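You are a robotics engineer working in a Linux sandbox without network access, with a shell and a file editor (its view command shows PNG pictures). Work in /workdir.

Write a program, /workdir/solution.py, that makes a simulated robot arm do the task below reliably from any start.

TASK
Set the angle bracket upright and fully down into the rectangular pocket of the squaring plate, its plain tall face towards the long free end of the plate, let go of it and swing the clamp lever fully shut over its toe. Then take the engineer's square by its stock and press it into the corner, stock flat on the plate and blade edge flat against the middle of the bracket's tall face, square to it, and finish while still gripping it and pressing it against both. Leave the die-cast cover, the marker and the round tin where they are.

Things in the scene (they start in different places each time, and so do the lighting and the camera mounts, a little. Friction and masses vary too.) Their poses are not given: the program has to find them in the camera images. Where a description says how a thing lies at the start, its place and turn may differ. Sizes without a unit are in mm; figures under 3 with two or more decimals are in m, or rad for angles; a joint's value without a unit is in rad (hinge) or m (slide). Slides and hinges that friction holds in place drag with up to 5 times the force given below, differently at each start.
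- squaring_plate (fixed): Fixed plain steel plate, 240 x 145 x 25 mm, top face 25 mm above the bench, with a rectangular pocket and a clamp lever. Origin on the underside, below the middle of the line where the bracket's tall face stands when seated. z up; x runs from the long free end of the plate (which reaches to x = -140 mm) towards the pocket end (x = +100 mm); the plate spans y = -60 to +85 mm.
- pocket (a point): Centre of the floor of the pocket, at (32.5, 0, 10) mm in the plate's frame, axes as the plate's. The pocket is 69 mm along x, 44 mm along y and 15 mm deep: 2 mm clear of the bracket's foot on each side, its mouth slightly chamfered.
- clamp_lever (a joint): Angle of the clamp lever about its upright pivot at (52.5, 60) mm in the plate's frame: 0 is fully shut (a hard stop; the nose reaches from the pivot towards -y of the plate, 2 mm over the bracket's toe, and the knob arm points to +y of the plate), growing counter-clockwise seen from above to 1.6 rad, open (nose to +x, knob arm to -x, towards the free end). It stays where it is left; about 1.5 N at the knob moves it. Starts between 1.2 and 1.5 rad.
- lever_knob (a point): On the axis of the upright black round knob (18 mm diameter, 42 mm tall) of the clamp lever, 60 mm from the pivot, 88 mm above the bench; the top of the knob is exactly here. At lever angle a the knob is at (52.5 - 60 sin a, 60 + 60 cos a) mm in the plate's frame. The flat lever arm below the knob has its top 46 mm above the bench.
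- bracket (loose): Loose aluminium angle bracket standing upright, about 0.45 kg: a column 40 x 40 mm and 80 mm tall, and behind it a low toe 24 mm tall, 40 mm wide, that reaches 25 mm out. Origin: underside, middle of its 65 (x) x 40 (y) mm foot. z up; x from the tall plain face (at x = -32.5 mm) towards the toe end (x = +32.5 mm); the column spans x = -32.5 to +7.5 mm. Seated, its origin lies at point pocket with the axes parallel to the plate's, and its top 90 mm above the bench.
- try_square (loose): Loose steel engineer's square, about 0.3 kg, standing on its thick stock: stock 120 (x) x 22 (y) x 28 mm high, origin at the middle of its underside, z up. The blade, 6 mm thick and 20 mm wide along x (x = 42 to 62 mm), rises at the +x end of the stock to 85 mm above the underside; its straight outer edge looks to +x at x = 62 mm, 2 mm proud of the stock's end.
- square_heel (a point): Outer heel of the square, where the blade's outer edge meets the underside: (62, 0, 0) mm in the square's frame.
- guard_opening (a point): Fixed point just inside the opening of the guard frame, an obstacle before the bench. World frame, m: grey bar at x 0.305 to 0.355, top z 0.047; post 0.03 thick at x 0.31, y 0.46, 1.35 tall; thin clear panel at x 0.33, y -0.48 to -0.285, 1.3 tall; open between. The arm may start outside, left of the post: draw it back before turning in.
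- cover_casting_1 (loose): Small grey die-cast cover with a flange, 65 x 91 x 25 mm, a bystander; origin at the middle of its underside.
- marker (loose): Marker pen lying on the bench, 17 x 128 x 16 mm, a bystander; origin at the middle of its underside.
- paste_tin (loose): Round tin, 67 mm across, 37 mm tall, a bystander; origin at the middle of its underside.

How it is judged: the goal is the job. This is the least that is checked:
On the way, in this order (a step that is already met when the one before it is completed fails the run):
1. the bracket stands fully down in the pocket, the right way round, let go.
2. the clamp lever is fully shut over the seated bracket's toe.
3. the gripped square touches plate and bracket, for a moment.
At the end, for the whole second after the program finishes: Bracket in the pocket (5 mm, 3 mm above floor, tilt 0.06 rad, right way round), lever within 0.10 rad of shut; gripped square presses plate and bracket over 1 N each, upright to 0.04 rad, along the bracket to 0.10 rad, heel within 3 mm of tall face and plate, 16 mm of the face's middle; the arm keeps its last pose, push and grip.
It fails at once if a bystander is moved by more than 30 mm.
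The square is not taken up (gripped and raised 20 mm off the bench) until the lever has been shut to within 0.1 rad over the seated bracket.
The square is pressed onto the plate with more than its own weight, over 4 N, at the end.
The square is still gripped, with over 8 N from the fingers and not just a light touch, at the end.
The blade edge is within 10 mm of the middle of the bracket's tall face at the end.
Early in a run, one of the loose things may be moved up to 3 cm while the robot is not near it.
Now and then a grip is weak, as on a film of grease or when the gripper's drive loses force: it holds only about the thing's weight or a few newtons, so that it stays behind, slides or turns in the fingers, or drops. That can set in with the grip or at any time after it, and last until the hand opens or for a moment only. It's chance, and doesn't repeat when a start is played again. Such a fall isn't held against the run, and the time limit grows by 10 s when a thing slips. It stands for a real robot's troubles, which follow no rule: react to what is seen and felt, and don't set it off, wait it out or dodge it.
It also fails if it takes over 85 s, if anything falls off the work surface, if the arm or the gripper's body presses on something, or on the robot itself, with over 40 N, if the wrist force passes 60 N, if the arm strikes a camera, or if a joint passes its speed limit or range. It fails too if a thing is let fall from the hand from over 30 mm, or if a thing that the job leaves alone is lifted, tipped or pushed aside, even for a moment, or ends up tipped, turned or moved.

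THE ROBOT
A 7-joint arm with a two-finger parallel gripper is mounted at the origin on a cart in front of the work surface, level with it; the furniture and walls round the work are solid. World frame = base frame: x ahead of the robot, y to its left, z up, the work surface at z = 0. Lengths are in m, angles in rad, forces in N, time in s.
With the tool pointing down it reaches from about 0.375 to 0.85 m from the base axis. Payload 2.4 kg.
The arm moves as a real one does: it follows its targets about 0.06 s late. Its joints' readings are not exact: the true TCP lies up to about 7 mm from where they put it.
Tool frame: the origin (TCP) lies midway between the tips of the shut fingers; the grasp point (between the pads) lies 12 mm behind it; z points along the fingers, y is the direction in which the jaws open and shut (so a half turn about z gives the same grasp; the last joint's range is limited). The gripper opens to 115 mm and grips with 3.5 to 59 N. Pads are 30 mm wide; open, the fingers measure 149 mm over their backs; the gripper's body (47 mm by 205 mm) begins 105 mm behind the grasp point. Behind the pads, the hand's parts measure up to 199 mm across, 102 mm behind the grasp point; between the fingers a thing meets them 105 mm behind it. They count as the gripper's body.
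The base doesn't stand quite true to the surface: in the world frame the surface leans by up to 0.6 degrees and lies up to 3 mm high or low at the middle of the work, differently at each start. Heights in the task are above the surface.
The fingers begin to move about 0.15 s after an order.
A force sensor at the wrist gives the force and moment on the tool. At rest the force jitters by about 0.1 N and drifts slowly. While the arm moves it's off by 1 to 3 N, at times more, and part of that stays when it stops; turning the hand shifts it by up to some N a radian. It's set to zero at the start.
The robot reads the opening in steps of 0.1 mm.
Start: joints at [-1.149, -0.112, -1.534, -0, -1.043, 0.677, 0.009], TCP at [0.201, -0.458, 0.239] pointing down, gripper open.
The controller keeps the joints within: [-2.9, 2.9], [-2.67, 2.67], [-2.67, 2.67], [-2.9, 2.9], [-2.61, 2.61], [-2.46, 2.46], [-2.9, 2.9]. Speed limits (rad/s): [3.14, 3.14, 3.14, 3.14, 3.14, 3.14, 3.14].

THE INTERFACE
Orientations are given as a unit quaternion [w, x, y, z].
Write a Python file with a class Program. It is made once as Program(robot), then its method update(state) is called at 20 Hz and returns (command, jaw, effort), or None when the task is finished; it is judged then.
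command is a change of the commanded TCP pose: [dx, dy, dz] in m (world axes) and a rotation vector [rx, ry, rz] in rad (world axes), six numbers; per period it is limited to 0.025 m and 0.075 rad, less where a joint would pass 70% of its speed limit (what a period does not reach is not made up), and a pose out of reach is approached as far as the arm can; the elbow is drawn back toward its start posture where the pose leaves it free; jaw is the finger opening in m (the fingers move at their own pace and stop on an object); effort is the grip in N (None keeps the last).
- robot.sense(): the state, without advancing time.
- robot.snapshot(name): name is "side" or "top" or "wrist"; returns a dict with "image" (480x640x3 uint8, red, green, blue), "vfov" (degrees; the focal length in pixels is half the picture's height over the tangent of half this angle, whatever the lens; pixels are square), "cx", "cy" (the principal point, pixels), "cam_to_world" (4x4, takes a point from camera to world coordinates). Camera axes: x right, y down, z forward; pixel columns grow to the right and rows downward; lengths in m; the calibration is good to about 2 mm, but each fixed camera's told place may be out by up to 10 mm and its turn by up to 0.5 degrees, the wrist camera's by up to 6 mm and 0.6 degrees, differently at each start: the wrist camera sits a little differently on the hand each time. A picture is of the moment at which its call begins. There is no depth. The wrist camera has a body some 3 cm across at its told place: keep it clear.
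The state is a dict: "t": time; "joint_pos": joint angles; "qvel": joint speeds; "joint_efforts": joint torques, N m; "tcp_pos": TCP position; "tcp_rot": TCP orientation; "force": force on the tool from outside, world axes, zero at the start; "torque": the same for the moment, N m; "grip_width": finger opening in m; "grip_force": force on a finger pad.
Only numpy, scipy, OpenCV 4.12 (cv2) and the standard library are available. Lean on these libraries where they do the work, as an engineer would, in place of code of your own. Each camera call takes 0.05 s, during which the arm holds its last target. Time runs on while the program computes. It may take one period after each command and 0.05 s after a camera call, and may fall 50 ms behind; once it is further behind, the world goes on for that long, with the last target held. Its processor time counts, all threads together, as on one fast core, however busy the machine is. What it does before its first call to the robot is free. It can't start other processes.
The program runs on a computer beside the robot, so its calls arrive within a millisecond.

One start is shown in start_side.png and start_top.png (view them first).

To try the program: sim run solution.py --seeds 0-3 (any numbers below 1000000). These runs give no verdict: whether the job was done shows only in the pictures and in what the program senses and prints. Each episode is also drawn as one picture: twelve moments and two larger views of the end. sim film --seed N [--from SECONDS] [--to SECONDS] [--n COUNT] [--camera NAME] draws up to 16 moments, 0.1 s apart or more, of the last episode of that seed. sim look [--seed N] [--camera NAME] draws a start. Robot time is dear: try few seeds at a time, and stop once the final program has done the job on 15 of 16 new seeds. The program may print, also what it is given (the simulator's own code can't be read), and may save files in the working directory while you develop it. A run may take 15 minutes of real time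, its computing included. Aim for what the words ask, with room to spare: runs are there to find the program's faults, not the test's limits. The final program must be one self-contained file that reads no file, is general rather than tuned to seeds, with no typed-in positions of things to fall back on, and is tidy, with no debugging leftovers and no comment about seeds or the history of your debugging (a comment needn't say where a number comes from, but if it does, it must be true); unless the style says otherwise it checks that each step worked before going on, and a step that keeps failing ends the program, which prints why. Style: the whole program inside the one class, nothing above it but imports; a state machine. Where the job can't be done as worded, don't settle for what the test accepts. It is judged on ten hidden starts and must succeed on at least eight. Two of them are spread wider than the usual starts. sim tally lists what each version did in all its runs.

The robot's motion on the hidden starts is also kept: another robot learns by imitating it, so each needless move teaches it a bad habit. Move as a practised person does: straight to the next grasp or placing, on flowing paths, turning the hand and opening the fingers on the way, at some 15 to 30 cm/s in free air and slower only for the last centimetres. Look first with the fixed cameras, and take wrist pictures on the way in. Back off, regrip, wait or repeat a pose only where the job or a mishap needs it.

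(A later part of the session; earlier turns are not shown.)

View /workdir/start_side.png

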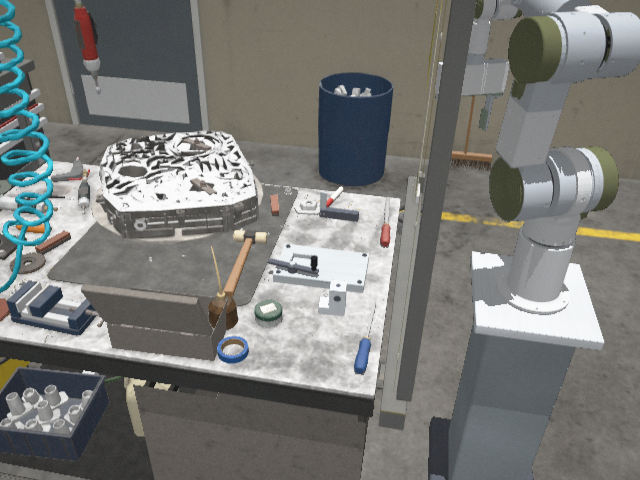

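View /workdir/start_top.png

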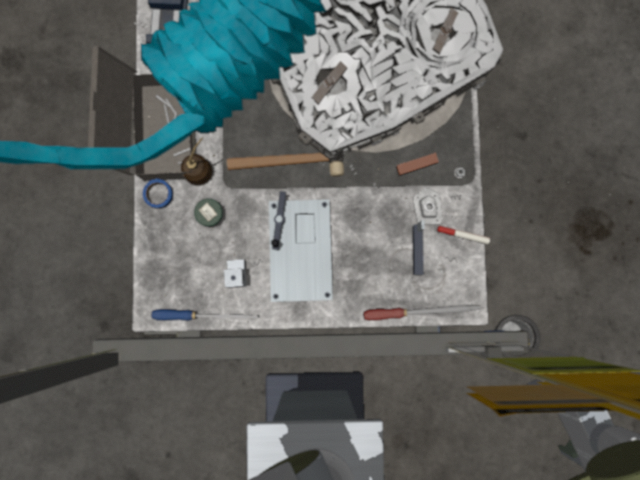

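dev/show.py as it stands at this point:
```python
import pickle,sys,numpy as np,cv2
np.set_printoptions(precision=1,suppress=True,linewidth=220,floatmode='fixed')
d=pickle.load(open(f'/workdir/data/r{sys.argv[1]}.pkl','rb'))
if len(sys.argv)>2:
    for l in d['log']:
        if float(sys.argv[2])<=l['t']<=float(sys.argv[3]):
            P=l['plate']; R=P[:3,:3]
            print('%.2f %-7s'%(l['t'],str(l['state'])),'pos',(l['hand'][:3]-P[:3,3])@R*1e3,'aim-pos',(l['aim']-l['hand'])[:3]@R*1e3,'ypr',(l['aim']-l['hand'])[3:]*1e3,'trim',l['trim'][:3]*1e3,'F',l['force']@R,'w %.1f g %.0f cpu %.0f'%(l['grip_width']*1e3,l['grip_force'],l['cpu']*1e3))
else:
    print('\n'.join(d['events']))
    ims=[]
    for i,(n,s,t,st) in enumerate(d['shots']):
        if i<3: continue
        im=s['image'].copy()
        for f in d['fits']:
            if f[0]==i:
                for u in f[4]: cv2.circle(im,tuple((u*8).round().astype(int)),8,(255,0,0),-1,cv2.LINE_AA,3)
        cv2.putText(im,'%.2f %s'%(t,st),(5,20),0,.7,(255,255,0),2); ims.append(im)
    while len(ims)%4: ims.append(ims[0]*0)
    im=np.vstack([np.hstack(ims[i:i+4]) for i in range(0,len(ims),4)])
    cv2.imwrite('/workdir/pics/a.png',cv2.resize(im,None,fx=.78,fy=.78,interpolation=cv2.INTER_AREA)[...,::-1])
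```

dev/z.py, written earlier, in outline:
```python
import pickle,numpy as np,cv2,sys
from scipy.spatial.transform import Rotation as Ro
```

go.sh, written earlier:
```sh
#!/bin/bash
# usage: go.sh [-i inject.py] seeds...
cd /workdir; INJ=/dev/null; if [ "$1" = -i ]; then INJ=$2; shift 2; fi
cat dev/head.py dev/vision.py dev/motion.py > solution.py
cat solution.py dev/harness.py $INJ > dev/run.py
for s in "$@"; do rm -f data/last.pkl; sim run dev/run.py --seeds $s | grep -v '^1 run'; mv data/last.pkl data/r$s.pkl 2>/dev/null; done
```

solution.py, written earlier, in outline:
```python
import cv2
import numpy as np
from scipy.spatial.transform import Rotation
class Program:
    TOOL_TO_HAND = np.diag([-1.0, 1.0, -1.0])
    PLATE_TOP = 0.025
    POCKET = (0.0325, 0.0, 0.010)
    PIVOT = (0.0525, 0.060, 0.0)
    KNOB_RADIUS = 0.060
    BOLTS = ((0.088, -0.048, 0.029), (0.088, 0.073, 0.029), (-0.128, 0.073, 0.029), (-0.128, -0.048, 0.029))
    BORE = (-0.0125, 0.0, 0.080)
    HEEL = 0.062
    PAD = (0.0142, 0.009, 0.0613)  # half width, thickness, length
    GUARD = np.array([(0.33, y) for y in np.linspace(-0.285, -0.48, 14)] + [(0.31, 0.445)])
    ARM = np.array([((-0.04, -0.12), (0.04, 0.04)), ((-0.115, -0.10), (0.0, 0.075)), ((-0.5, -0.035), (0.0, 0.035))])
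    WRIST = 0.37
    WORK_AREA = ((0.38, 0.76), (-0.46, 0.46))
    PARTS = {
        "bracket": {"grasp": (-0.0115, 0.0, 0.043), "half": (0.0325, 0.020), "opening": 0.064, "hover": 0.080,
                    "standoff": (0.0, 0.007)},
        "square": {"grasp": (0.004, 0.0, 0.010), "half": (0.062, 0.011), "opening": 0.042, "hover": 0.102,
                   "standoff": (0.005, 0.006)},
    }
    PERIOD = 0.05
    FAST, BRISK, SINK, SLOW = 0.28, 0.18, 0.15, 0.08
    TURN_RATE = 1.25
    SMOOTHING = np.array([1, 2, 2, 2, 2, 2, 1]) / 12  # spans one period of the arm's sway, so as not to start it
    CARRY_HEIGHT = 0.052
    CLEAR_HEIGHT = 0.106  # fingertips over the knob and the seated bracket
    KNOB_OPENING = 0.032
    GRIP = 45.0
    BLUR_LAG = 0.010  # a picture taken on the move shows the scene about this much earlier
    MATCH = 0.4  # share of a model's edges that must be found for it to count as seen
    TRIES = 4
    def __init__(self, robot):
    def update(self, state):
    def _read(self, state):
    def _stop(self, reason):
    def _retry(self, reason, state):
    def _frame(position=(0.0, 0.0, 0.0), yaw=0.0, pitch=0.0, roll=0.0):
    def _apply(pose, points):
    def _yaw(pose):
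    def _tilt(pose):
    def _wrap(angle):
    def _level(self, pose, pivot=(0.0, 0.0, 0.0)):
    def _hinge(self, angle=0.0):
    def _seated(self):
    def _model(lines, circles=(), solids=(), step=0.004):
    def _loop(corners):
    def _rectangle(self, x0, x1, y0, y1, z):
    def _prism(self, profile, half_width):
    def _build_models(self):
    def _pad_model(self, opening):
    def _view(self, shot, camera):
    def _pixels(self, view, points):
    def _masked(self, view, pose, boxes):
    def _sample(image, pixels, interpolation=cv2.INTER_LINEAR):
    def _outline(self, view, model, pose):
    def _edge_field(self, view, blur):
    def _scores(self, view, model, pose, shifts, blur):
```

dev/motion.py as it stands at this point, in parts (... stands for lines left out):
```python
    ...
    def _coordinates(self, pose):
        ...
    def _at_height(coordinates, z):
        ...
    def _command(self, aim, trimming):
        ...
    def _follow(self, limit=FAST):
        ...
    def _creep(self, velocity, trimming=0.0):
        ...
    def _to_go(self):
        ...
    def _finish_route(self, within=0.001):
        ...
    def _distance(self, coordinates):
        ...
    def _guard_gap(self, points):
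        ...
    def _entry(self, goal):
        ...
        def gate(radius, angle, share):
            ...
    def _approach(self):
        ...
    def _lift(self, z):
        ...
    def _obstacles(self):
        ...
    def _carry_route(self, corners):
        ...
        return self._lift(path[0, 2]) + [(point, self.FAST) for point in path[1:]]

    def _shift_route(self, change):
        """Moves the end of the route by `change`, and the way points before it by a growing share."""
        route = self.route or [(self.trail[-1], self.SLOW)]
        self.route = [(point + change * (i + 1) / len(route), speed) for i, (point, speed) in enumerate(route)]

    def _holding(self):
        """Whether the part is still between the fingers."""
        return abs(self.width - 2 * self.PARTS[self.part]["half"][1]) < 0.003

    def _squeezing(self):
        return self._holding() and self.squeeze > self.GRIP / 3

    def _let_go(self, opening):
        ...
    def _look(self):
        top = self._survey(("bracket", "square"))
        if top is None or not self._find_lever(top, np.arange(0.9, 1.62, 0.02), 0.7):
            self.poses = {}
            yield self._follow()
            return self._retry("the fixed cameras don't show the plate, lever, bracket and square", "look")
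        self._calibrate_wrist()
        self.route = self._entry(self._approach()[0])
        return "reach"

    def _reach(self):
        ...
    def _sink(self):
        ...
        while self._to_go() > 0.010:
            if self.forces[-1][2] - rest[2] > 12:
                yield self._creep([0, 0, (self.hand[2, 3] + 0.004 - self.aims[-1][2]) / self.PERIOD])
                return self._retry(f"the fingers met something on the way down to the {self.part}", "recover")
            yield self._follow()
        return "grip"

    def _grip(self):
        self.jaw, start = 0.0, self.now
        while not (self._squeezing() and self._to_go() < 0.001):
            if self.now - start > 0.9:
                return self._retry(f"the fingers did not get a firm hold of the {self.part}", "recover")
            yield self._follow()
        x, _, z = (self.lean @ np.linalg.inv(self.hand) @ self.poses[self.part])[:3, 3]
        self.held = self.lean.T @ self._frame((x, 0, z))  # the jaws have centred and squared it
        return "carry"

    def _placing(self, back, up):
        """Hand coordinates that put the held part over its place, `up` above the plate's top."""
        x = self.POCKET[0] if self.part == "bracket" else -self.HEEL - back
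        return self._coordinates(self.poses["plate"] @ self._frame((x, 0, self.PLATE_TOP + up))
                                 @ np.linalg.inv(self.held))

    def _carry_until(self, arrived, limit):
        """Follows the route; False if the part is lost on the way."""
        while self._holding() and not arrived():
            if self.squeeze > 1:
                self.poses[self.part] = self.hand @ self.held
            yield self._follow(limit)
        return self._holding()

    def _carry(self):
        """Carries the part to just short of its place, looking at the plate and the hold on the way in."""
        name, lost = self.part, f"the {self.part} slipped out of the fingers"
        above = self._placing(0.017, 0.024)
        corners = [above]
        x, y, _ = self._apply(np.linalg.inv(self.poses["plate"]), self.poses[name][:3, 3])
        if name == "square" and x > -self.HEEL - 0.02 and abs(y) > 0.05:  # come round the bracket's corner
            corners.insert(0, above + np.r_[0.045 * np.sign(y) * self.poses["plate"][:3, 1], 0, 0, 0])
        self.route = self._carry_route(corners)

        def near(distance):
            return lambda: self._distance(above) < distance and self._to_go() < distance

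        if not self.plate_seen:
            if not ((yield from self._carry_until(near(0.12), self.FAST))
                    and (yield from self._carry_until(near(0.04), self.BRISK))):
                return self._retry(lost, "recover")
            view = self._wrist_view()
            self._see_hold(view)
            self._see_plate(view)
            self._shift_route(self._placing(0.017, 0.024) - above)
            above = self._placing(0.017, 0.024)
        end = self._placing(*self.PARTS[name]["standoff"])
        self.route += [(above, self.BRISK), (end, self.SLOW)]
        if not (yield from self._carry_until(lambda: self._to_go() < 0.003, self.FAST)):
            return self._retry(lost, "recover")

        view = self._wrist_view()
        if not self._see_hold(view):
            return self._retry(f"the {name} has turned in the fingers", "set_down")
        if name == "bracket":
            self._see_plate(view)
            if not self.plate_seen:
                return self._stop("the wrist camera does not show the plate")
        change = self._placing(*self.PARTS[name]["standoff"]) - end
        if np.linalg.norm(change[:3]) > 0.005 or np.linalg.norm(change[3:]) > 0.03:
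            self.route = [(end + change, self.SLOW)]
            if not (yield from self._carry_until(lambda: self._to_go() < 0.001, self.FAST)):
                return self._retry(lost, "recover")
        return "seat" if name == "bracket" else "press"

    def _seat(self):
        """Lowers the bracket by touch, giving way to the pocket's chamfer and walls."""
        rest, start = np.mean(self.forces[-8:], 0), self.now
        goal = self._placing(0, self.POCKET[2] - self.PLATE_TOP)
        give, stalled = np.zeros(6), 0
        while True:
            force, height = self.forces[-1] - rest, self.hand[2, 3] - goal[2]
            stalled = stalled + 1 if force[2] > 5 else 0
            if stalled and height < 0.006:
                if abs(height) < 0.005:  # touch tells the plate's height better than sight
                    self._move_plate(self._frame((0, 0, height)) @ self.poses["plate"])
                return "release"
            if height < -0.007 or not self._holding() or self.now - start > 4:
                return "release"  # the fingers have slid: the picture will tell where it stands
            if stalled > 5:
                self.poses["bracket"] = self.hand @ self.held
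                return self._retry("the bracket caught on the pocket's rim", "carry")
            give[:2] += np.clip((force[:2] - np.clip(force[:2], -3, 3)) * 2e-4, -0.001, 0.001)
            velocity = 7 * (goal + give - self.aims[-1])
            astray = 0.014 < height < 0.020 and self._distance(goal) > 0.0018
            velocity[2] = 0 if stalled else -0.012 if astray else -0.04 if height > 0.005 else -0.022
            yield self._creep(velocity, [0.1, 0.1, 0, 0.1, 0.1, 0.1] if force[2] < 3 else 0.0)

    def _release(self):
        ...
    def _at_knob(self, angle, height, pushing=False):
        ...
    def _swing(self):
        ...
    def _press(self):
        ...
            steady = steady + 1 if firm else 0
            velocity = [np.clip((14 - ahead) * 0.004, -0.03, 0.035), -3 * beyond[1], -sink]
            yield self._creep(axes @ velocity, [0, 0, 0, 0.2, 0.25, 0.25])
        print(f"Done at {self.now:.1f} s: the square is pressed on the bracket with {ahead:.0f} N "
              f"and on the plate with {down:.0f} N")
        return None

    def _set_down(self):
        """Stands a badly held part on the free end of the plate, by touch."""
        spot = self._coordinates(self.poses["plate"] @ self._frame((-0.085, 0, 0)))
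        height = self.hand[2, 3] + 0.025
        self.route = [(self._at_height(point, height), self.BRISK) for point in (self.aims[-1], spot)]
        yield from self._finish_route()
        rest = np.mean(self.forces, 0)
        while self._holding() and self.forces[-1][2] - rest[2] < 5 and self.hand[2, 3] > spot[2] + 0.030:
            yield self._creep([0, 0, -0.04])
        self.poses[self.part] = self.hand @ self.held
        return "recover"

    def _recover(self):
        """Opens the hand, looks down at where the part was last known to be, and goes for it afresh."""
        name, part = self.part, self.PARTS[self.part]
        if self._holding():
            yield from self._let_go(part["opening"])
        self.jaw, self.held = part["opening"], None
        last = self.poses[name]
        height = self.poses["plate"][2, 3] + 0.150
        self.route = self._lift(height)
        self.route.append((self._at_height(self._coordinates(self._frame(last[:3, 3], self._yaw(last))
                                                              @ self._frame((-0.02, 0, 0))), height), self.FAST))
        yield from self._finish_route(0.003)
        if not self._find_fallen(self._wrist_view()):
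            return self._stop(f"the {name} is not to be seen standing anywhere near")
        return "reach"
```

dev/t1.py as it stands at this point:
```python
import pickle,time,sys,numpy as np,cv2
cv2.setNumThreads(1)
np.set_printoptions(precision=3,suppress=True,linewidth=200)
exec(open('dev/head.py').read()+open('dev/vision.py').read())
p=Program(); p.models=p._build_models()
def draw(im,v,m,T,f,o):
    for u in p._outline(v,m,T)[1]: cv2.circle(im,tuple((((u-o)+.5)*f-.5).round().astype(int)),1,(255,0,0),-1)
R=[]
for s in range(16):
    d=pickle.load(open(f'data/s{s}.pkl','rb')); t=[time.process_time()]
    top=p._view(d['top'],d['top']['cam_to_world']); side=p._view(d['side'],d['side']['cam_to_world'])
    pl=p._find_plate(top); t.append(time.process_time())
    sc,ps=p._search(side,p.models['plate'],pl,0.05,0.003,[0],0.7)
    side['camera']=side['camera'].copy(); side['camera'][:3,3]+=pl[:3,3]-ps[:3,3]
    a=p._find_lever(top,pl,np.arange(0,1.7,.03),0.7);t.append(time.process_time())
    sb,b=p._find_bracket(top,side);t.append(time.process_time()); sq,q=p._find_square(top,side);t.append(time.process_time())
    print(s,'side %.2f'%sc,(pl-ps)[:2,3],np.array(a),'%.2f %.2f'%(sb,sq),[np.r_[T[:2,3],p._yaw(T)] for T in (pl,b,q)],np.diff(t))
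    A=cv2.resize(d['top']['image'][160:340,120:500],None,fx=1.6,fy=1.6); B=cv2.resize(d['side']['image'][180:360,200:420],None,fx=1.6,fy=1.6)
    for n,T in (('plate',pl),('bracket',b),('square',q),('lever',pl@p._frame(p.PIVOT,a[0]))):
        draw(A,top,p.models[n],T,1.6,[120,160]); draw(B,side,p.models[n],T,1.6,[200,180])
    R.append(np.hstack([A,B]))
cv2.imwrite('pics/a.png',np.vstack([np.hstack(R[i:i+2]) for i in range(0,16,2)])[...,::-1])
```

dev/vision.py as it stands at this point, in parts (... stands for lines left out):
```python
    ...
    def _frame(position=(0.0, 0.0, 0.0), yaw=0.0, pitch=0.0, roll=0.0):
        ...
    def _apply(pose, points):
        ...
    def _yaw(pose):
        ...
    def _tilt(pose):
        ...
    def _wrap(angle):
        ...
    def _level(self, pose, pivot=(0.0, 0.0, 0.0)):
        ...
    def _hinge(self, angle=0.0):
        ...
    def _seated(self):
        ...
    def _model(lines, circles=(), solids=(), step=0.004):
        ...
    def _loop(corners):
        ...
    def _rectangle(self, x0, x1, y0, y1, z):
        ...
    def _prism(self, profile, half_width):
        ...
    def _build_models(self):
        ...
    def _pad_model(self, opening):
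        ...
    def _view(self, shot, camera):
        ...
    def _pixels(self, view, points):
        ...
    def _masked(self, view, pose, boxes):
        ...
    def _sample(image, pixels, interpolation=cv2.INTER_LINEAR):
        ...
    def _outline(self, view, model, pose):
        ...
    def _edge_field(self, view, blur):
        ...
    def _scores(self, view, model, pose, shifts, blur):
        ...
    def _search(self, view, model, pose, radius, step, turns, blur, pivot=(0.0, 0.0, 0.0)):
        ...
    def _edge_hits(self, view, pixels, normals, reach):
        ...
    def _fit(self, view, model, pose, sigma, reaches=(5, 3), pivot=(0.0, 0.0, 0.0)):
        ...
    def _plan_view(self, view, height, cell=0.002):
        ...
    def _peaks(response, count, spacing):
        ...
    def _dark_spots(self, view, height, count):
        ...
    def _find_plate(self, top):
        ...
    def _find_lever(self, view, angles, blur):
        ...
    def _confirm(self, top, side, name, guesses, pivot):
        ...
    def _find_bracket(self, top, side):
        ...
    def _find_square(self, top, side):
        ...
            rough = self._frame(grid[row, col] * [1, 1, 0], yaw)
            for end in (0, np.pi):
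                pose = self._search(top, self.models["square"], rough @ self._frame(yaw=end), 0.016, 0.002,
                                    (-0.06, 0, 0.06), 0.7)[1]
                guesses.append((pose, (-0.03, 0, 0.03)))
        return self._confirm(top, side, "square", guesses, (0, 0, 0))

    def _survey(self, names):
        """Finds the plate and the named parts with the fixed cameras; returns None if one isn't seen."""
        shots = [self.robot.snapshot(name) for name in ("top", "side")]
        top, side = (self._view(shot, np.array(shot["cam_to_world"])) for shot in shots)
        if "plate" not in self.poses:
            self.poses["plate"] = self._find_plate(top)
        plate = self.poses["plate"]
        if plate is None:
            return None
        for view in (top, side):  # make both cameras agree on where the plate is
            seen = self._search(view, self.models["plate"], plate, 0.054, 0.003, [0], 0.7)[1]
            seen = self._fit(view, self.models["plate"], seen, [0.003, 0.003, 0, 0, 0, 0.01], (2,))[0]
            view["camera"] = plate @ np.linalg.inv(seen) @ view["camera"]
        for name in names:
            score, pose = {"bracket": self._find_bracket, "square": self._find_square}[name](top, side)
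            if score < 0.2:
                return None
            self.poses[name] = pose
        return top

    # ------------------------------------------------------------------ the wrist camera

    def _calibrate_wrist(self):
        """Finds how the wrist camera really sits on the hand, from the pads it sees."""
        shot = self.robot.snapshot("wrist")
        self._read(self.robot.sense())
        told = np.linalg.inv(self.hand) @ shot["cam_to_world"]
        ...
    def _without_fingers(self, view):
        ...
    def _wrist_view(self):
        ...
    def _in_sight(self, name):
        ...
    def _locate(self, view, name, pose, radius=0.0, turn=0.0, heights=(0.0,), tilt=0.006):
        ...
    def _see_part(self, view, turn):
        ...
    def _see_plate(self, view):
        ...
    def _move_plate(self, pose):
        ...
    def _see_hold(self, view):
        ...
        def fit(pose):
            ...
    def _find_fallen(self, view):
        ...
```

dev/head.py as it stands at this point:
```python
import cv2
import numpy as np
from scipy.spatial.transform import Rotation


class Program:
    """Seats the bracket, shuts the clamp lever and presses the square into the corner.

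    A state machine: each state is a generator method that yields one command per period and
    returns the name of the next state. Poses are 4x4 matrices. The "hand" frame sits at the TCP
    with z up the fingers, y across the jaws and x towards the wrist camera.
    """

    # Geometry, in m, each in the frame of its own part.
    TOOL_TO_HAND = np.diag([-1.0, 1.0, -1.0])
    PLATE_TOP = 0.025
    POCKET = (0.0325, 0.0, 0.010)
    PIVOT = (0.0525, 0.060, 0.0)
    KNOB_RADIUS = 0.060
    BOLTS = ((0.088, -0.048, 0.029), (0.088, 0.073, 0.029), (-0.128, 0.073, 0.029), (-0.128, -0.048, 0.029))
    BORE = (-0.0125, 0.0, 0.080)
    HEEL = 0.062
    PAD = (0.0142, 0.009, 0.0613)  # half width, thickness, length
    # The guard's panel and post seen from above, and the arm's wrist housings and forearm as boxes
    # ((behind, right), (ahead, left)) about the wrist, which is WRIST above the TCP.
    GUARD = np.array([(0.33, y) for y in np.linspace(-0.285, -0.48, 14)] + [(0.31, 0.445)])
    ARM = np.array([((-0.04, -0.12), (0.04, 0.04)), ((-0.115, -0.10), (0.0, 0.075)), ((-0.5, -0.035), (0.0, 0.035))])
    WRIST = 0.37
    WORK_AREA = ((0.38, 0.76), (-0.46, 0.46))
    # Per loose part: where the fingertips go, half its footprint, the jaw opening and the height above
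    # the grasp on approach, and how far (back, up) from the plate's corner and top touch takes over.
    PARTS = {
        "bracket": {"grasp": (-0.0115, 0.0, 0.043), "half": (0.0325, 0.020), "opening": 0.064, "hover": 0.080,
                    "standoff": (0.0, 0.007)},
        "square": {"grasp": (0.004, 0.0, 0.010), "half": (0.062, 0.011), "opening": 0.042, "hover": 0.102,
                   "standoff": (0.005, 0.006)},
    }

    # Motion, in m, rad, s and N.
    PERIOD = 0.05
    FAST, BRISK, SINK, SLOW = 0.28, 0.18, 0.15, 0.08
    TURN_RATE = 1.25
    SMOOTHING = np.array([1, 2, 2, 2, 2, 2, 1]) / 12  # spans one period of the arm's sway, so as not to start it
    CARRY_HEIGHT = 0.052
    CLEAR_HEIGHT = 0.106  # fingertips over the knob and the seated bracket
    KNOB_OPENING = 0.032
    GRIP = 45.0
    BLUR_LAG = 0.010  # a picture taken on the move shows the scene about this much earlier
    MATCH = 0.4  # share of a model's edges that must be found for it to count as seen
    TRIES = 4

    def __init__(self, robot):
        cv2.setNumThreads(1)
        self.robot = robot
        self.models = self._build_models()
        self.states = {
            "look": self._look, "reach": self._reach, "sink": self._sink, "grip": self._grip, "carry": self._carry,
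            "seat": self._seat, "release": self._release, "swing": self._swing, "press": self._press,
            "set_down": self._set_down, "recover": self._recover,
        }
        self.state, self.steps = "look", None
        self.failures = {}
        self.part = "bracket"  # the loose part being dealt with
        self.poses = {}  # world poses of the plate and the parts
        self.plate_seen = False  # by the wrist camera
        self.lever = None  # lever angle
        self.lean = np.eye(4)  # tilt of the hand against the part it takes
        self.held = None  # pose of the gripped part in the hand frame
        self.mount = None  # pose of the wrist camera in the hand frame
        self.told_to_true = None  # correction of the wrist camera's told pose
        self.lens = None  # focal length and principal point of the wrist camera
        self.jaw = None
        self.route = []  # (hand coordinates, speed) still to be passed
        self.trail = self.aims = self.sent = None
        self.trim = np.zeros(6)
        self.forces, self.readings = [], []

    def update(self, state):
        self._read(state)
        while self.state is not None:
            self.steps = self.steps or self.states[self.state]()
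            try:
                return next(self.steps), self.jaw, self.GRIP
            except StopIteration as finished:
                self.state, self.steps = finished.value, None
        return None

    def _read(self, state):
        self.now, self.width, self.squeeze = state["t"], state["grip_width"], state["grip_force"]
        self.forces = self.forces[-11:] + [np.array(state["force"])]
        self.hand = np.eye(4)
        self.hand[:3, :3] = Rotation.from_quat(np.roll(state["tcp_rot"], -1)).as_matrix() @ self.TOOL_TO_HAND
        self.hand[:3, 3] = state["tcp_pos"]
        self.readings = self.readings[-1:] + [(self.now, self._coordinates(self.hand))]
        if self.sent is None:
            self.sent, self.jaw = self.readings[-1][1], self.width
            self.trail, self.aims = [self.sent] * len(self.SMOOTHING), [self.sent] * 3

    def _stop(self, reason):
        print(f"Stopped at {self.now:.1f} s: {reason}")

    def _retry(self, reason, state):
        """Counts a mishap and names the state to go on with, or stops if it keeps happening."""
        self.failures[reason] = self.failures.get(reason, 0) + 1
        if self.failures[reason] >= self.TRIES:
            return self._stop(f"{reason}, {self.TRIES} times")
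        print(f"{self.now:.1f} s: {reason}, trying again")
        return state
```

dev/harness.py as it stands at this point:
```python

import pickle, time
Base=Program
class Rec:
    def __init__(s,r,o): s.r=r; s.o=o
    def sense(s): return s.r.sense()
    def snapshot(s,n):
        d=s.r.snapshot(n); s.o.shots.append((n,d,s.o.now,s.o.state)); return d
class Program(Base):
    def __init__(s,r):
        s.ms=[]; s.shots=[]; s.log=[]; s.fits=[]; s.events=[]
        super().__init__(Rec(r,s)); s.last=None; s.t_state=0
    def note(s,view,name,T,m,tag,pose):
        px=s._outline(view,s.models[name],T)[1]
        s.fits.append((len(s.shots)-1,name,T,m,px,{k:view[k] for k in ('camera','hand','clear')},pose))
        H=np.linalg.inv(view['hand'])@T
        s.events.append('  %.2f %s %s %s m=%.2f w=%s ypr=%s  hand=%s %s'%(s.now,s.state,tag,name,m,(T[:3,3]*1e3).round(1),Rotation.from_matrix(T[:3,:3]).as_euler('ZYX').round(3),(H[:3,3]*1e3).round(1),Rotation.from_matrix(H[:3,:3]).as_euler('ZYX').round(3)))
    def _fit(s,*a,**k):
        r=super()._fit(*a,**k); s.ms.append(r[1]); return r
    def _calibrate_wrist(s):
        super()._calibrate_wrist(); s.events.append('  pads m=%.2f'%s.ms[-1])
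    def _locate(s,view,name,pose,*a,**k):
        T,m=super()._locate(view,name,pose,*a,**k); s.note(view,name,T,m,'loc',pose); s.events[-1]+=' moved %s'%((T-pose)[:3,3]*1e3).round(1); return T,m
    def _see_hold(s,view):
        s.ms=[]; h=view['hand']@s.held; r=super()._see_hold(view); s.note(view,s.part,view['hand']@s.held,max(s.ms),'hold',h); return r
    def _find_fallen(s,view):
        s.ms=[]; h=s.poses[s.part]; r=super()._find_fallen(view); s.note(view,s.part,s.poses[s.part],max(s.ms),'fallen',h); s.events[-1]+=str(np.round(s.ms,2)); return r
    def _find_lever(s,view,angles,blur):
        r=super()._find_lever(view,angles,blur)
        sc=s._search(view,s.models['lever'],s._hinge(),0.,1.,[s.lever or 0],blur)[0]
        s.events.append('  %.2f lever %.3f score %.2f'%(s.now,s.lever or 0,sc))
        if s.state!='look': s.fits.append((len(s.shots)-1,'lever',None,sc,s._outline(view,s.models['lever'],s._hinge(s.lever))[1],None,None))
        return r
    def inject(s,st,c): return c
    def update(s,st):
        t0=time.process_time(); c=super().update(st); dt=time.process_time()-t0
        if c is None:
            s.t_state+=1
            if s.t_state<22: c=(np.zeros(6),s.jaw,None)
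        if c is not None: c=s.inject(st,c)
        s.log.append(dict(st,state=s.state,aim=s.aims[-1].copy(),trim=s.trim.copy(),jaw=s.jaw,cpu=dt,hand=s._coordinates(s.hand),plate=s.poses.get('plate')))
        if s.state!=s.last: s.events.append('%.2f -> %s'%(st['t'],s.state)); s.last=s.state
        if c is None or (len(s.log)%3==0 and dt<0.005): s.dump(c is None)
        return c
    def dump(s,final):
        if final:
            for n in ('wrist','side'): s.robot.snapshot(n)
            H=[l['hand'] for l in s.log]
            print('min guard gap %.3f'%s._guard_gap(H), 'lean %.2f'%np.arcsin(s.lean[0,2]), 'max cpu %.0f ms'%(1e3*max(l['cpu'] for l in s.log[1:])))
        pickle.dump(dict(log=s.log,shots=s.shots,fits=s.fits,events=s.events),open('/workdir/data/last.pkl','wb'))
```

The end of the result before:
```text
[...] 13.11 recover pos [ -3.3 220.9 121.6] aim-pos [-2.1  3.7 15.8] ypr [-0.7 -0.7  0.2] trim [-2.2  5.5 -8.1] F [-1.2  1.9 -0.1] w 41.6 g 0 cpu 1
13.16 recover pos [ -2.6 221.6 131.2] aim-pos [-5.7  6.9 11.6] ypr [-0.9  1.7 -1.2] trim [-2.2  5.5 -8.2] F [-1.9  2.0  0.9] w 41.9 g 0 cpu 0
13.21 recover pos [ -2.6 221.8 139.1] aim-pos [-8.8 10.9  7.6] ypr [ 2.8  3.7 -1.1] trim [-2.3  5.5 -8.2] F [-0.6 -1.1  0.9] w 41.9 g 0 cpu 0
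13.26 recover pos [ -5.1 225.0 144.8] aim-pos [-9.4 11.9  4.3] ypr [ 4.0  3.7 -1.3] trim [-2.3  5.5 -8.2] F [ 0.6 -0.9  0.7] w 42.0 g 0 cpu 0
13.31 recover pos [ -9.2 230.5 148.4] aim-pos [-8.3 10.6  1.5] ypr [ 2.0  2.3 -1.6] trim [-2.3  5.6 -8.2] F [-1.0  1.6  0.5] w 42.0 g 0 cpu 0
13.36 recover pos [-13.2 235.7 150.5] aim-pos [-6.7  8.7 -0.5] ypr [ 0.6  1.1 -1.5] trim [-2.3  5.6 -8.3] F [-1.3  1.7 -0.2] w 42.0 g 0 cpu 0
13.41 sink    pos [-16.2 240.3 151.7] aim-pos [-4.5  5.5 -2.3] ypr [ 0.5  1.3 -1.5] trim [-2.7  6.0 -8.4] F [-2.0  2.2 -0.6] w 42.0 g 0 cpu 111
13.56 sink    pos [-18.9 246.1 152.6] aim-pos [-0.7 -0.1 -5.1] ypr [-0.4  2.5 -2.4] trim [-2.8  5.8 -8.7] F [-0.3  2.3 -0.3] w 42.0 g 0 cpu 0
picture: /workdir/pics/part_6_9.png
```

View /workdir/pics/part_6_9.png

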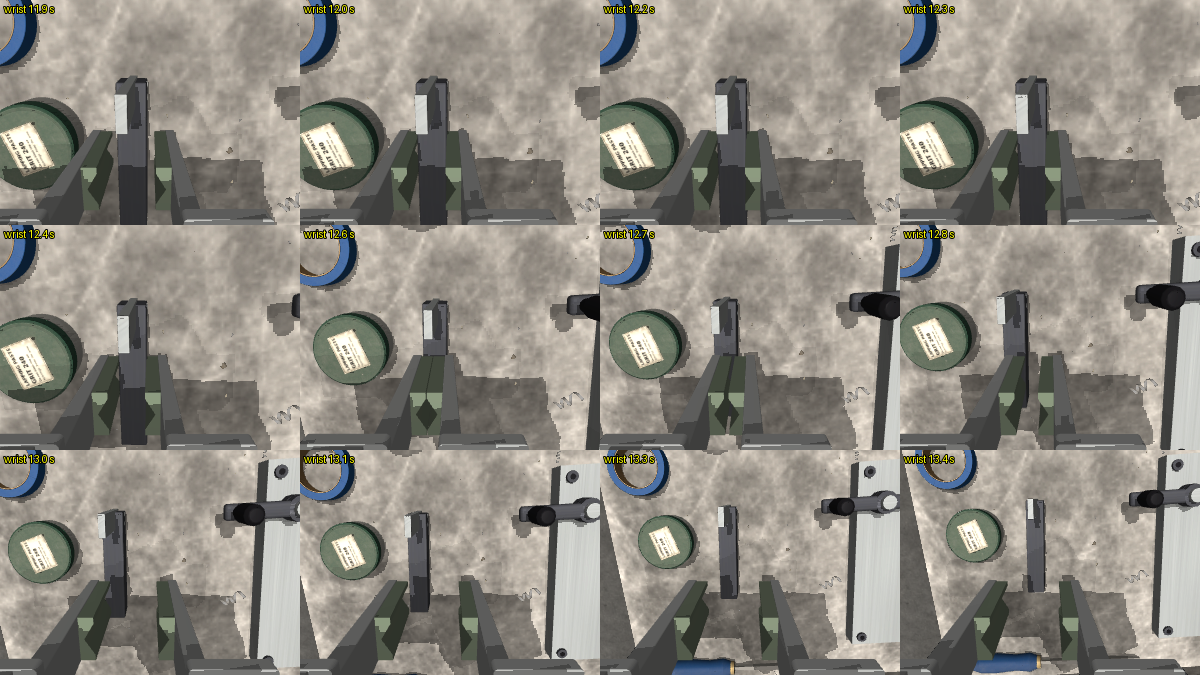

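```bash
cd /workdir; python3 - <<'E'
import pickle,glob,numpy as np
for f in sorted(glob.glob('data/r*.pkl')):
    L=pickle.load(open(f,'rb'))['log']
    for w in (.04,.022):
        g=[l['grip_force'] for l in L if l['state'] in('carry','seat','press') and abs(l['grip_width']-w)<.002]
        if g: print(f,w,np.percentile(g,[0,10,50,100]).round(1),end='   ')
    print()
E
```

```text
data/r0.pkl 0.04 [44.9 45.  45.  45. ]   data/r0.pkl 0.022 [45. 45. 45. 45.]   
data/r11.pkl 0.04 [44.9 44.9 44.9 44.9]   data/r11.pkl 0.022 [44.9 44.9 44.9 45. ]   
data/r14.pkl 0.04 [45. 45. 45. 45.]   data/r14.pkl 0.022 [44.9 44.9 44.9 45. ]   
data/r15.pkl 0.04 [45. 45. 45. 45.]   data/r15.pkl 0.022 [37.7 37.7 45.  45. ]   
data/r2.pkl 0.04 [45. 45. 45. 45.]   data/r2.pkl 0.022 [45. 45. 45. 45.]   
data/r4.pkl 0.04 [44.9 45.  45.  45. ]   data/r4.pkl 0.022 [45. 45. 45. 45.]   
data/r6.pkl 0.04 [44.8 44.8 44.8 44.9]   data/r6.pkl 0.022 [44.9 44.9 44.9 44.9]   
data/r9.pkl 0.04 [44.9 44.9 44.9 44.9]   data/r9.pkl 0.022 [15.4 45.  45.  45. ]
```

```bash
cd /workdir; python3 - <<'E'
s=open('dev/motion.py').read()
s=s.replace("self.squeeze > self.GRIP / 3","self.squeeze > 0.9 * self.GRIP")
a=s.index("    def _grip(self)"); b=s.index("    def _seat(self)")
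s=s[:a]+'''    def _grip(self):
        """Shuts the fingers on the part until they squeeze it with full force."""
        self.jaw, start, touching = 0.0, self.now, 0
        while not (self._squeezing() and self._to_go() < 0.001):
            touching += self._holding()
            if touching > 5:
                yield from self._let_go(self.PARTS[self.part]["opening"] - 0.004)
                return self._retry(f"the grip on the {self.part} is weak", "grip")
            if self.now - start > 1.0:
                return self._retry(f"the fingers missed the {self.part}", "recover")
            yield self._follow()
        x, _, z = (self.lean @ np.linalg.inv(self.hand) @ self.poses[self.part])[:3, 3]
        self.held = self.lean.T @ self._frame((x, 0, z))  # the jaws have centred and squared it
        self.taken_at = self.aims[-1]
        return "carry"

    def _carry(self):
        """Carries the part to just short of its place, finding the plate exactly on the way in."""
        def over():
            return self._placing(0.017, 0.024)

        above = over()
        corners = [above]
        x, y, _ = self._apply(np.linalg.inv(self.poses["plate"]), self.poses[self.part][:3, 3])
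        if self.part == "square" and x > -self.HEEL - 0.02 and abs(y) > 0.05:  # come round the bracket's corner
            corners.insert(0, above + np.r_[0.045 * np.sign(y) * self.poses["plate"][:3, 1], 0, 0, 0])
        self.route = self._carry_route(corners)
        if not self.plate_seen:
            while self._to_go() > 0.04:
                yield self._follow(self.BRISK if self._to_go() < 0.12 else self.FAST)
            view = self._wrist_view()
            self._see_hold(view)
            self._see_plate(view)
            self._shift_route(over() - above)
        self.route += [(over(), self.BRISK), (self._placing(*self.PARTS[self.part]["standoff"]), self.SLOW)]
        yield from self._finish_route(0.003)
        return "align"

    def _align(self):
        """Checks the hold, and the pocket, from close by, and makes up for any shift in the fingers."""
        view = self._wrist_view()
        if not self._see_hold(view):
            return self._retry(f"the {self.part} has turned in the fingers", "set_down")
        if self.part == "bracket":
            self._see_plate(view)
            if not self.plate_seen:
                return self._stop("the wrist camera does not show the plate")
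        goal = self._placing(*self.PARTS[self.part]["standoff"])
        change = goal - self.trail[-1]
        if np.linalg.norm(change[:3]) > 0.005 or np.linalg.norm(change[3:]) > 0.02:
            self.route = [(goal, self.SLOW)]
            yield from self._finish_route()
        return "seat" if self.part == "bracket" else "press"

'''+s[b:]
a=s.index("    def _set_down"); b=s.index("    def _recover")
s=s[:a]+'''    def _set_down(self):
        """Stands a badly held part down by touch: where it was taken, or else on the plate's free end."""
        spot = self.taken_at
        if self._distance(spot) > 0.015:
            free_end = self.poses["plate"] @ self._frame((-0.085, 0, self.PLATE_TOP))
            spot = self._coordinates(free_end @ np.linalg.inv(self.held))
            self.route = self._lift(self.hand[2, 3] + 0.025)
            self.route.append((self._at_height(spot, self.route[-1][0][2]), self.BRISK))
            yield from self._finish_route()
        rest = np.mean(self.forces[-8:], 0)
        while self._holding() and self.forces[-1][2] - rest[2] < 8 and self.aims[-1][2] > spot[2] + 0.001:
            yield self._creep([*(5 * (spot - self.aims[-1])[:2]), -0.04])
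        self.poses[self.part] = self._frame(spot[:3], *spot[3:]) @ self.held
        return "recover"

'''+s[b:]
s=s.replace('''    def _holding(self):''','''    def _placing(self, back, up):
        """Hand coordinates that hold the part over its place, `up` above the plate's top.

        The square's heel is kept `back` short of the bracket's face.
        """
        x = self.POCKET[0] if self.part == "bracket" else -self.HEEL - back
        return self._coordinates(self.poses["plate"] @ self._frame((x, 0, self.PLATE_TOP + up))
                                 @ np.linalg.inv(self.held))

    def _holding(self):''')
s=s.replace('''        top = self._survey(("bracket", "square"))
        if top is None or not self._find_lever(top, np.arange(0.9, 1.62, 0.02), 0.7):
            self.poses = {}
            yield self._follow()
            return self._retry("the fixed cameras don't show the plate, lever, bracket and square", "look")
''','''        """Finds everything with the fixed cameras and sets off for the bracket."""
        missing = self._survey()
        if missing:
            yield self._follow()
            return self._retry(f"the fixed cameras don't show the {missing}", "look")
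''')
open('dev/motion.py','w').write(s)

s=open('dev/vision.py').read()
a=s.index("    def _survey"); b=s.index("    # ------------------------------------------------------------------ the wrist camera")
s=s[:a]+'''    def _survey(self):
        """Finds plate, lever and parts with the fixed cameras; returns the name of one that isn't seen."""
        shots = [self.robot.snapshot(name) for name in ("top", "side")]
        top, side = (self._view(shot, shot["cam_to_world"]) for shot in shots)
        plate = self.poses["plate"] = self._find_plate(top)
        if plate is None:
            return "plate"
        if not self._find_lever(top, np.arange(0.9, 1.62, 0.02), 0.7):
            return "lever"
        seen = self._search(side, self.models["plate"], plate, 0.054, 0.003, [0], 0.7)[1]
        seen = self._fit(side, self.models["plate"], seen, [0.003, 0.003, 0, 0, 0, 0.01], (2,))[0]
        side["camera"] = plate @ np.linalg.inv(seen) @ side["camera"]  # now the two agree on the plate
        for name, find in (("bracket", self._find_bracket), ("square", self._find_square)):
            score, self.poses[name] = find(top, side)
            if score < 0.2:
                return name
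        return None

'''+s[b:]
open('dev/vision.py','w').write(s)

s=open('dev/head.py').read()
a=s.index("        self.states = {"); b=s.index("        self.state, self.steps")
s=s[:a]+'''        self.states = {
            "look": self._look, "reach": self._reach, "sink": self._sink, "grip": self._grip,
            "carry": self._carry, "align": self._align, "seat": self._seat, "release": self._release,
            "swing": self._swing, "press": self._press, "set_down": self._set_down, "recover": self._recover,
        }
'''+s[b:]
s=s.replace('''        self._read(state)
        while''','''        self._read(state)
        if self.state in ("carry", "align"):
            self._watch_grip()
        while''')
s=s.replace('''    def _stop(self''','''    def _watch_grip(self):
        """Breaks off a carry if the part is lost, or if the grip weakens while it can still be put back."""
        if not self._holding():
            self.state, self.steps = self._retry(f"the {self.part} slipped out of the fingers", "recover"), None
        elif not self._squeezing() and self._distance(self.taken_at) < 0.015:
            self.state, self.steps = self._retry(f"the grip on the {self.part} is weak", "set_down"), None
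        else:
            self.poses[self.part] = self.hand @ self.held

    def _stop(self''')
s=s.replace("        self.mount = None","        self.taken_at = None  # hand coordinates at which it was gripped\n        self.mount = None")
open('dev/head.py','w').write(s)
s=open('dev/harness.py').read()
s=s.replace("    def _find_lever","""    def _confirm(s,top,side,name,g,p):
        r=super()._confirm(top,side,name,g,p); s.events.append('  confirm %s %.2f'%(name,r[0])); return r
    def _find_lever""")
open('dev/harness.py','w').write(s)
E
dev/go.sh 100 101 102 103 104 105 | grep -v drawn
```

```text
seed 100: ran (17.53 s, 0.18 s of it while the program computed)
  peaks (forces smoothed over 0.04 s; joint_speed as a share of its limit): {'wrist_N': 17.44, 'joint_speed': 0.44}
  printed:
    Done at 15.1 s: the square is pressed on the bracket with 15 N and on the plate with 12 N
    min guard gap 0.035 lean 0.00 max cpu 54 ms
seed 101: ran (18.99 s, 0.19 s of it while the program computed)
  peaks (forces smoothed over 0.04 s; joint_speed as a share of its limit): {'wrist_N': 17.81, 'joint_speed': 0.43}
  printed:
    Done at 16.5 s: the square is pressed on the bracket with 13 N and on the plate with 11 N
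    min guard gap 0.060 lean 0.00 max cpu 84 ms
seed 102: ran (17.27 s, 0.17 s of it while the program computed)
  peaks (forces smoothed over 0.04 s; joint_speed as a share of its limit): {'wrist_N': 18.94, 'joint_speed': 0.43}
  printed:
    Done at 14.8 s: the square is pressed on the bracket with 14 N and on the plate with 12 N
    min guard gap 0.035 lean 0.00 max cpu 79 ms
seed 103: stopped at 14.24 s: the arm or the gripper's body pressed on something with over 40 N (arm forearm on guard_left_c2) (14.24 s, 0.18 s of it while the program computed)
  peaks (forces smoothed over 0.04 s; joint_speed as a share of its limit): {'wrist_N': 14.85, 'joint_speed': 0.42}
seed 104: ran (21.26 s, 0.21 s of it while the program computed)
  peaks (forces smoothed over 0.04 s; joint_speed as a share of its limit): {'wrist_N': 17.64, 'joint_speed': 0.44}
  printed:
    12.7 s: the grip on the square is weak, trying again
    Done at 18.8 s: the square is pressed on the bracket with 14 N and on the plate with 12 N
    min guard gap 0.036 lean 0.00 max cpu 176 ms
seed 105: stopped at 6.17 s: the arm or the gripper's body pressed on something with over 40 N (arm wrist1 on guard_left_c0) (6.17 s, 0.17 s of it while the program computed)
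  peaks (forces smoothed over 0.04 s; joint_speed as a share of its limit): {'wrist_N': 4.3, 'joint_speed': 0.3}
  printed:
    4.7 s: the grip on the bracket is weak, trying again
```

```bash
cd /workdir; python3 dev/show.py 105; python3 dev/show.py 103 | tail -8; python3 - <<'E'
import pickle,numpy as np,sys
sys.path.insert(0,'dev')
from solution import Program
from z import joints
np.set_printoptions(precision=3,suppress=True,linewidth=200)
p=Program(None)
for s in (105,103):
    L=pickle.load(open(f'data/r{s}.pkl','rb'))['log']
    for l in L[-45::3]+L[-1:]:
        J=joints(l['joint_pos'])
        print('%.2f'%l['t'],l['state'],l['hand'],'gap %.3f'%p._guard_gap([l['hand']]*2),l['joint_pos'],J[4][0],J[5][0],J[4][1])
E
sim film --seed 103 --from 13.2 --to 14.24 --n 6 --camera top
```

View /workdir/pics/film_39_103.png

```text
  0.00 lever 1.360 score 0.73
  confirm bracket 0.49
  confirm square 0.33
  pads m=0.94
0.00 -> reach
  2.98 reach loc bracket m=0.77 w=[ 485.6 -290.    -6.2] ypr=[-0.337  0.002 -0.   ]  hand=[  22.8  -90.  -143.3] [-0.039 -0.084  0.002] moved [-12.4 -14.4  -6.2]
2.98 -> sink
  3.62 sink loc bracket m=0.76 w=[ 486.5 -288.4   -4.4] ypr=[-0.345  0.004 -0.001]  hand=[  18.3    3.4 -108.1] [-0.005 -0.089  0.   ] moved [0.9 1.7 1.8]
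4.08 -> grip
4.47 -> carry
4.67 -> set_down
4.83 -> recover
  7.23 align loc plate m=0.73 w=[547.2  -0.6  -6.1] ypr=[-0.146  0.005 -0.   ]  hand=[-18.4  -1.8 -78.1] [-0.     0.002 -0.001] moved [ 0.5 -1.2  0.8]
7.23 -> seat
8.13 -> release
  8.38 release loc bracket m=0.75 w=[580.5  -6.3   1.7] ypr=[-0.141  0.004 -0.003]  hand=[ 11.3  -0.5 -40.6] [ 0.003  0.007 -0.003] moved [ 1.1 -1.   0.6]
  8.38 lever 1.490 score 0.36
8.38 -> swing
  11.08 lever 0.000 score 0.59
11.48 -> reach
3.88 sink [ 0.477 -0.289  0.073 -0.342  0.094 -0.001] gap 0.030 [-0.521  0.234 -1.515 -0.017 -0.875  0.61  -0.177] [ 0.455 -0.262  0.557] [ 0.512 -0.296  0.44 ] [-0.495 -0.869  0.017]
4.03 sink [ 0.473 -0.286  0.052 -0.348  0.104  0.   ] gap 0.029 [-0.521  0.253 -1.535 -0.018 -0.864  0.592 -0.17 ] [ 0.458 -0.263  0.538] [ 0.511 -0.296  0.42 ] [-0.495 -0.869  0.017]
4.17 grip [ 0.475 -0.286  0.042 -0.348  0.101 -0.   ] gap 0.030 [-0.519  0.264 -1.544 -0.017 -0.855  0.579 -0.168] [ 0.459 -0.263  0.528] [ 0.512 -0.295  0.409] [-0.493 -0.87   0.017]
4.33 grip [ 0.475 -0.285  0.038 -0.347  0.1   -0.   ] gap 0.031 [-0.518  0.267 -1.547 -0.017 -0.852  0.574 -0.168] [ 0.46  -0.262  0.525] [ 0.512 -0.294  0.406] [-0.491 -0.871  0.017]
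4.47 carry [ 0.476 -0.285  0.039 -0.346  0.099 -0.001] gap 0.031 [-0.517  0.267 -1.547 -0.018 -0.852  0.574 -0.168] [ 0.46  -0.262  0.525] [ 0.513 -0.293  0.406] [-0.49  -0.871  0.017]
4.62 carry [ 0.476 -0.285  0.039 -0.346  0.099 -0.001] gap 0.031 [-0.517  0.267 -1.547 -0.018 -0.852  0.573 -0.168] [ 0.46  -0.262  0.525] [ 0.513 -0.293  0.406] [-0.49  -0.871  0.017]
4.78 set_down [ 0.475 -0.284  0.04  -0.346  0.102 -0.   ] gap 0.031 [-0.516  0.264 -1.547 -0.018 -0.856  0.576 -0.168] [ 0.46  -0.261  0.526] [ 0.512 -0.293  0.407] [-0.49  -0.872  0.017]
4.92 recover [ 0.475 -0.284  0.04  -0.346  0.101  0.   ] gap 0.031 [-0.517  0.265 -1.547 -0.017 -0.855  0.575 -0.168] [ 0.46  -0.261  0.526] [ 0.512 -0.293  0.407] [-0.49  -0.871  0.017]
5.08 recover [ 0.475 -0.283  0.04  -0.346  0.102  0.001] gap 0.031 [-0.516  0.265 -1.547 -0.016 -0.855  0.575 -0.168] [ 0.46  -0.261  0.526] [ 0.512 -0.293  0.407] [-0.49  -0.871  0.016]
5.22 recover [ 0.476 -0.284  0.04  -0.346  0.1    0.001] gap 0.031 [-0.516  0.265 -1.547 -0.016 -0.855  0.574 -0.168] [ 0.46  -0.261  0.526] [ 0.512 -0.293  0.407] [-0.49  -0.871  0.016]
5.38 recover [ 0.476 -0.284  0.04  -0.346  0.101  0.001] gap 0.031 [-0.516  0.265 -1.547 -0.016 -0.855  0.574 -0.168] [ 0.46  -0.261  0.526] [ 0.512 -0.293  0.407] [-0.49  -0.871  0.016]
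5.53 recover [ 0.474 -0.283  0.051 -0.346  0.106  0.002] gap 0.031 [-0.517  0.254 -1.535 -0.016 -0.868  0.589 -0.168] [ 0.459 -0.261  0.537] [ 0.513 -0.293  0.418] [-0.491 -0.871  0.016]
5.67 recover [ 0.477 -0.285  0.08  -0.346  0.098  0.001] gap 0.031 [-0.516  0.227 -1.508 -0.016 -0.887  0.617 -0.169] [ 0.456 -0.259  0.564] [ 0.513 -0.293  0.447] [-0.491 -0.871  0.016]
5.83 recover [ 0.477 -0.285  0.108 -0.346  0.097  0.   ] gap 0.031 [-0.516  0.203 -1.477 -0.016 -0.907  0.65  -0.17 ] [ 0.452 -0.257  0.59 ] [ 0.513 -0.293  0.476] [-0.492 -0.87   0.016]
5.97 recover [ 0.476 -0.284  0.133 -0.343  0.084 -0.001] gap 0.027 [-0.517  0.169 -1.466 -0.015 -0.924  0.664 -0.173] [ 0.444 -0.253  0.612] [ 0.508 -0.29   0.501] [-0.493 -0.87   0.015]
6.08 recover [ 0.476 -0.282  0.147 -0.34   0.046 -0.002] gap 0.012 [-0.519  0.115 -1.494 -0.01  -0.933  0.644 -0.179] [ 0.429 -0.245  0.626] [ 0.494 -0.284  0.516] [-0.496 -0.868  0.01 ]
12.03 reach [ 0.603  0.139  0.101 -0.816  0.02   0.009] gap 0.313 [ 0.217  0.277 -1.412  0.022 -0.841  0.614  1.031] [0.53  0.117 0.58 ] [0.605 0.136 0.47 ] [ 0.213 -0.977 -0.022]
12.18 reach [ 0.594  0.153  0.101 -0.629  0.031  0.008] gap 0.302 [ 0.237  0.276 -1.413  0.029 -0.846  0.621  0.863] [0.527 0.127 0.58 ] [0.601 0.148 0.47 ] [ 0.231 -0.972 -0.029]
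12.33 reach [ 0.584  0.166  0.1   -0.442  0.044  0.005] gap 0.290 [ 0.26   0.276 -1.413  0.032 -0.853  0.631  0.699] [0.524 0.139 0.58 ] [0.597 0.162 0.469] [ 0.253 -0.967 -0.032]
12.48 reach [ 0.575  0.18   0.102 -0.256  0.055  0.005] gap 0.277 [ 0.286  0.279 -1.407  0.033 -0.858  0.643  0.539] [0.521 0.153 0.581] [0.593 0.178 0.47 ] [ 0.278 -0.96  -0.032]
12.63 reach [ 0.565  0.196  0.102 -0.069  0.069  0.006] gap 0.263 [ 0.316  0.286 -1.398  0.032 -0.863  0.656  0.383] [0.519 0.17  0.581] [0.589 0.196 0.47 ] [ 0.307 -0.951 -0.032]
12.78 reach [0.556 0.21  0.102 0.118 0.081 0.005] gap 0.247 [ 0.35   0.295 -1.388  0.023 -0.867  0.669  0.23 ] [0.515 0.188 0.581] [0.585 0.216 0.47 ] [ 0.34  -0.94  -0.023]
12.93 reach [0.547 0.224 0.102 0.305 0.093 0.003] gap 0.230 [ 0.387  0.303 -1.379  0.011 -0.871  0.682  0.081] [0.511 0.208 0.581] [0.579 0.237 0.469] [ 0.376 -0.927 -0.01 ]
13.08 reach [0.539 0.237 0.102 0.492 0.106 0.001] gap 0.211 [ 0.427  0.31  -1.371 -0.006 -0.874  0.692 -0.064] [0.504 0.229 0.58 ] [0.571 0.259 0.469] [ 0.415 -0.91   0.006]
13.23 reach [ 0.53   0.251  0.102  0.679  0.118 -0.   ] gap 0.190 [ 0.47   0.315 -1.367 -0.025 -0.876  0.699 -0.207] [0.495 0.252 0.58 ] [0.562 0.283 0.469] [ 0.456 -0.89   0.025]
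13.38 reach [ 0.521  0.265  0.102  0.866  0.131 -0.002] gap 0.169 [ 0.516  0.316 -1.366 -0.047 -0.878  0.704 -0.347] [0.483 0.274 0.58 ] [0.549 0.306 0.468] [ 0.498 -0.866  0.046]
13.53 reach [ 0.513  0.28   0.103  1.053  0.142 -0.005] gap 0.146 [ 0.564  0.316 -1.366 -0.071 -0.879  0.704 -0.486] [0.469 0.297 0.58 ] [0.535 0.33  0.469] [ 0.54  -0.839  0.07 ]
13.68 reach [ 0.503  0.293  0.102  1.24   0.161 -0.002] gap 0.122 [ 0.613  0.315 -1.373 -0.096 -0.88   0.704 -0.622] [0.454 0.319 0.578] [0.519 0.353 0.466] [ 0.582 -0.808  0.095]
13.83 reach [ 0.494  0.307  0.102  1.427  0.175 -0.002] gap 0.099 [ 0.662  0.305 -1.388 -0.122 -0.88   0.694 -0.757] [0.435 0.339 0.577] [0.499 0.374 0.465] [ 0.622 -0.773  0.121]
13.98 reach [ 0.484  0.32   0.102  1.613  0.188 -0.002] gap 0.076 [ 0.712  0.289 -1.409 -0.149 -0.88   0.679 -0.891] [0.414 0.357 0.576] [0.478 0.392 0.464] [ 0.661 -0.736  0.147]
14.13 reach [ 0.475  0.334  0.103  1.8    0.202 -0.002] gap 0.052 [ 0.761  0.269 -1.435 -0.175 -0.88   0.659 -1.025] [0.391 0.373 0.576] [0.454 0.408 0.464] [ 0.696 -0.697  0.172]
14.23 reach [0.468 0.343 0.102 1.919 0.203 0.   ] gap 0.039 [ 0.788  0.253 -1.456 -0.183 -0.88   0.641 -1.114] [0.377 0.379 0.575] [0.44  0.416 0.463] [ 0.715 -0.676  0.18 ]
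picture: /workdir/pics/part_7_103.png
```

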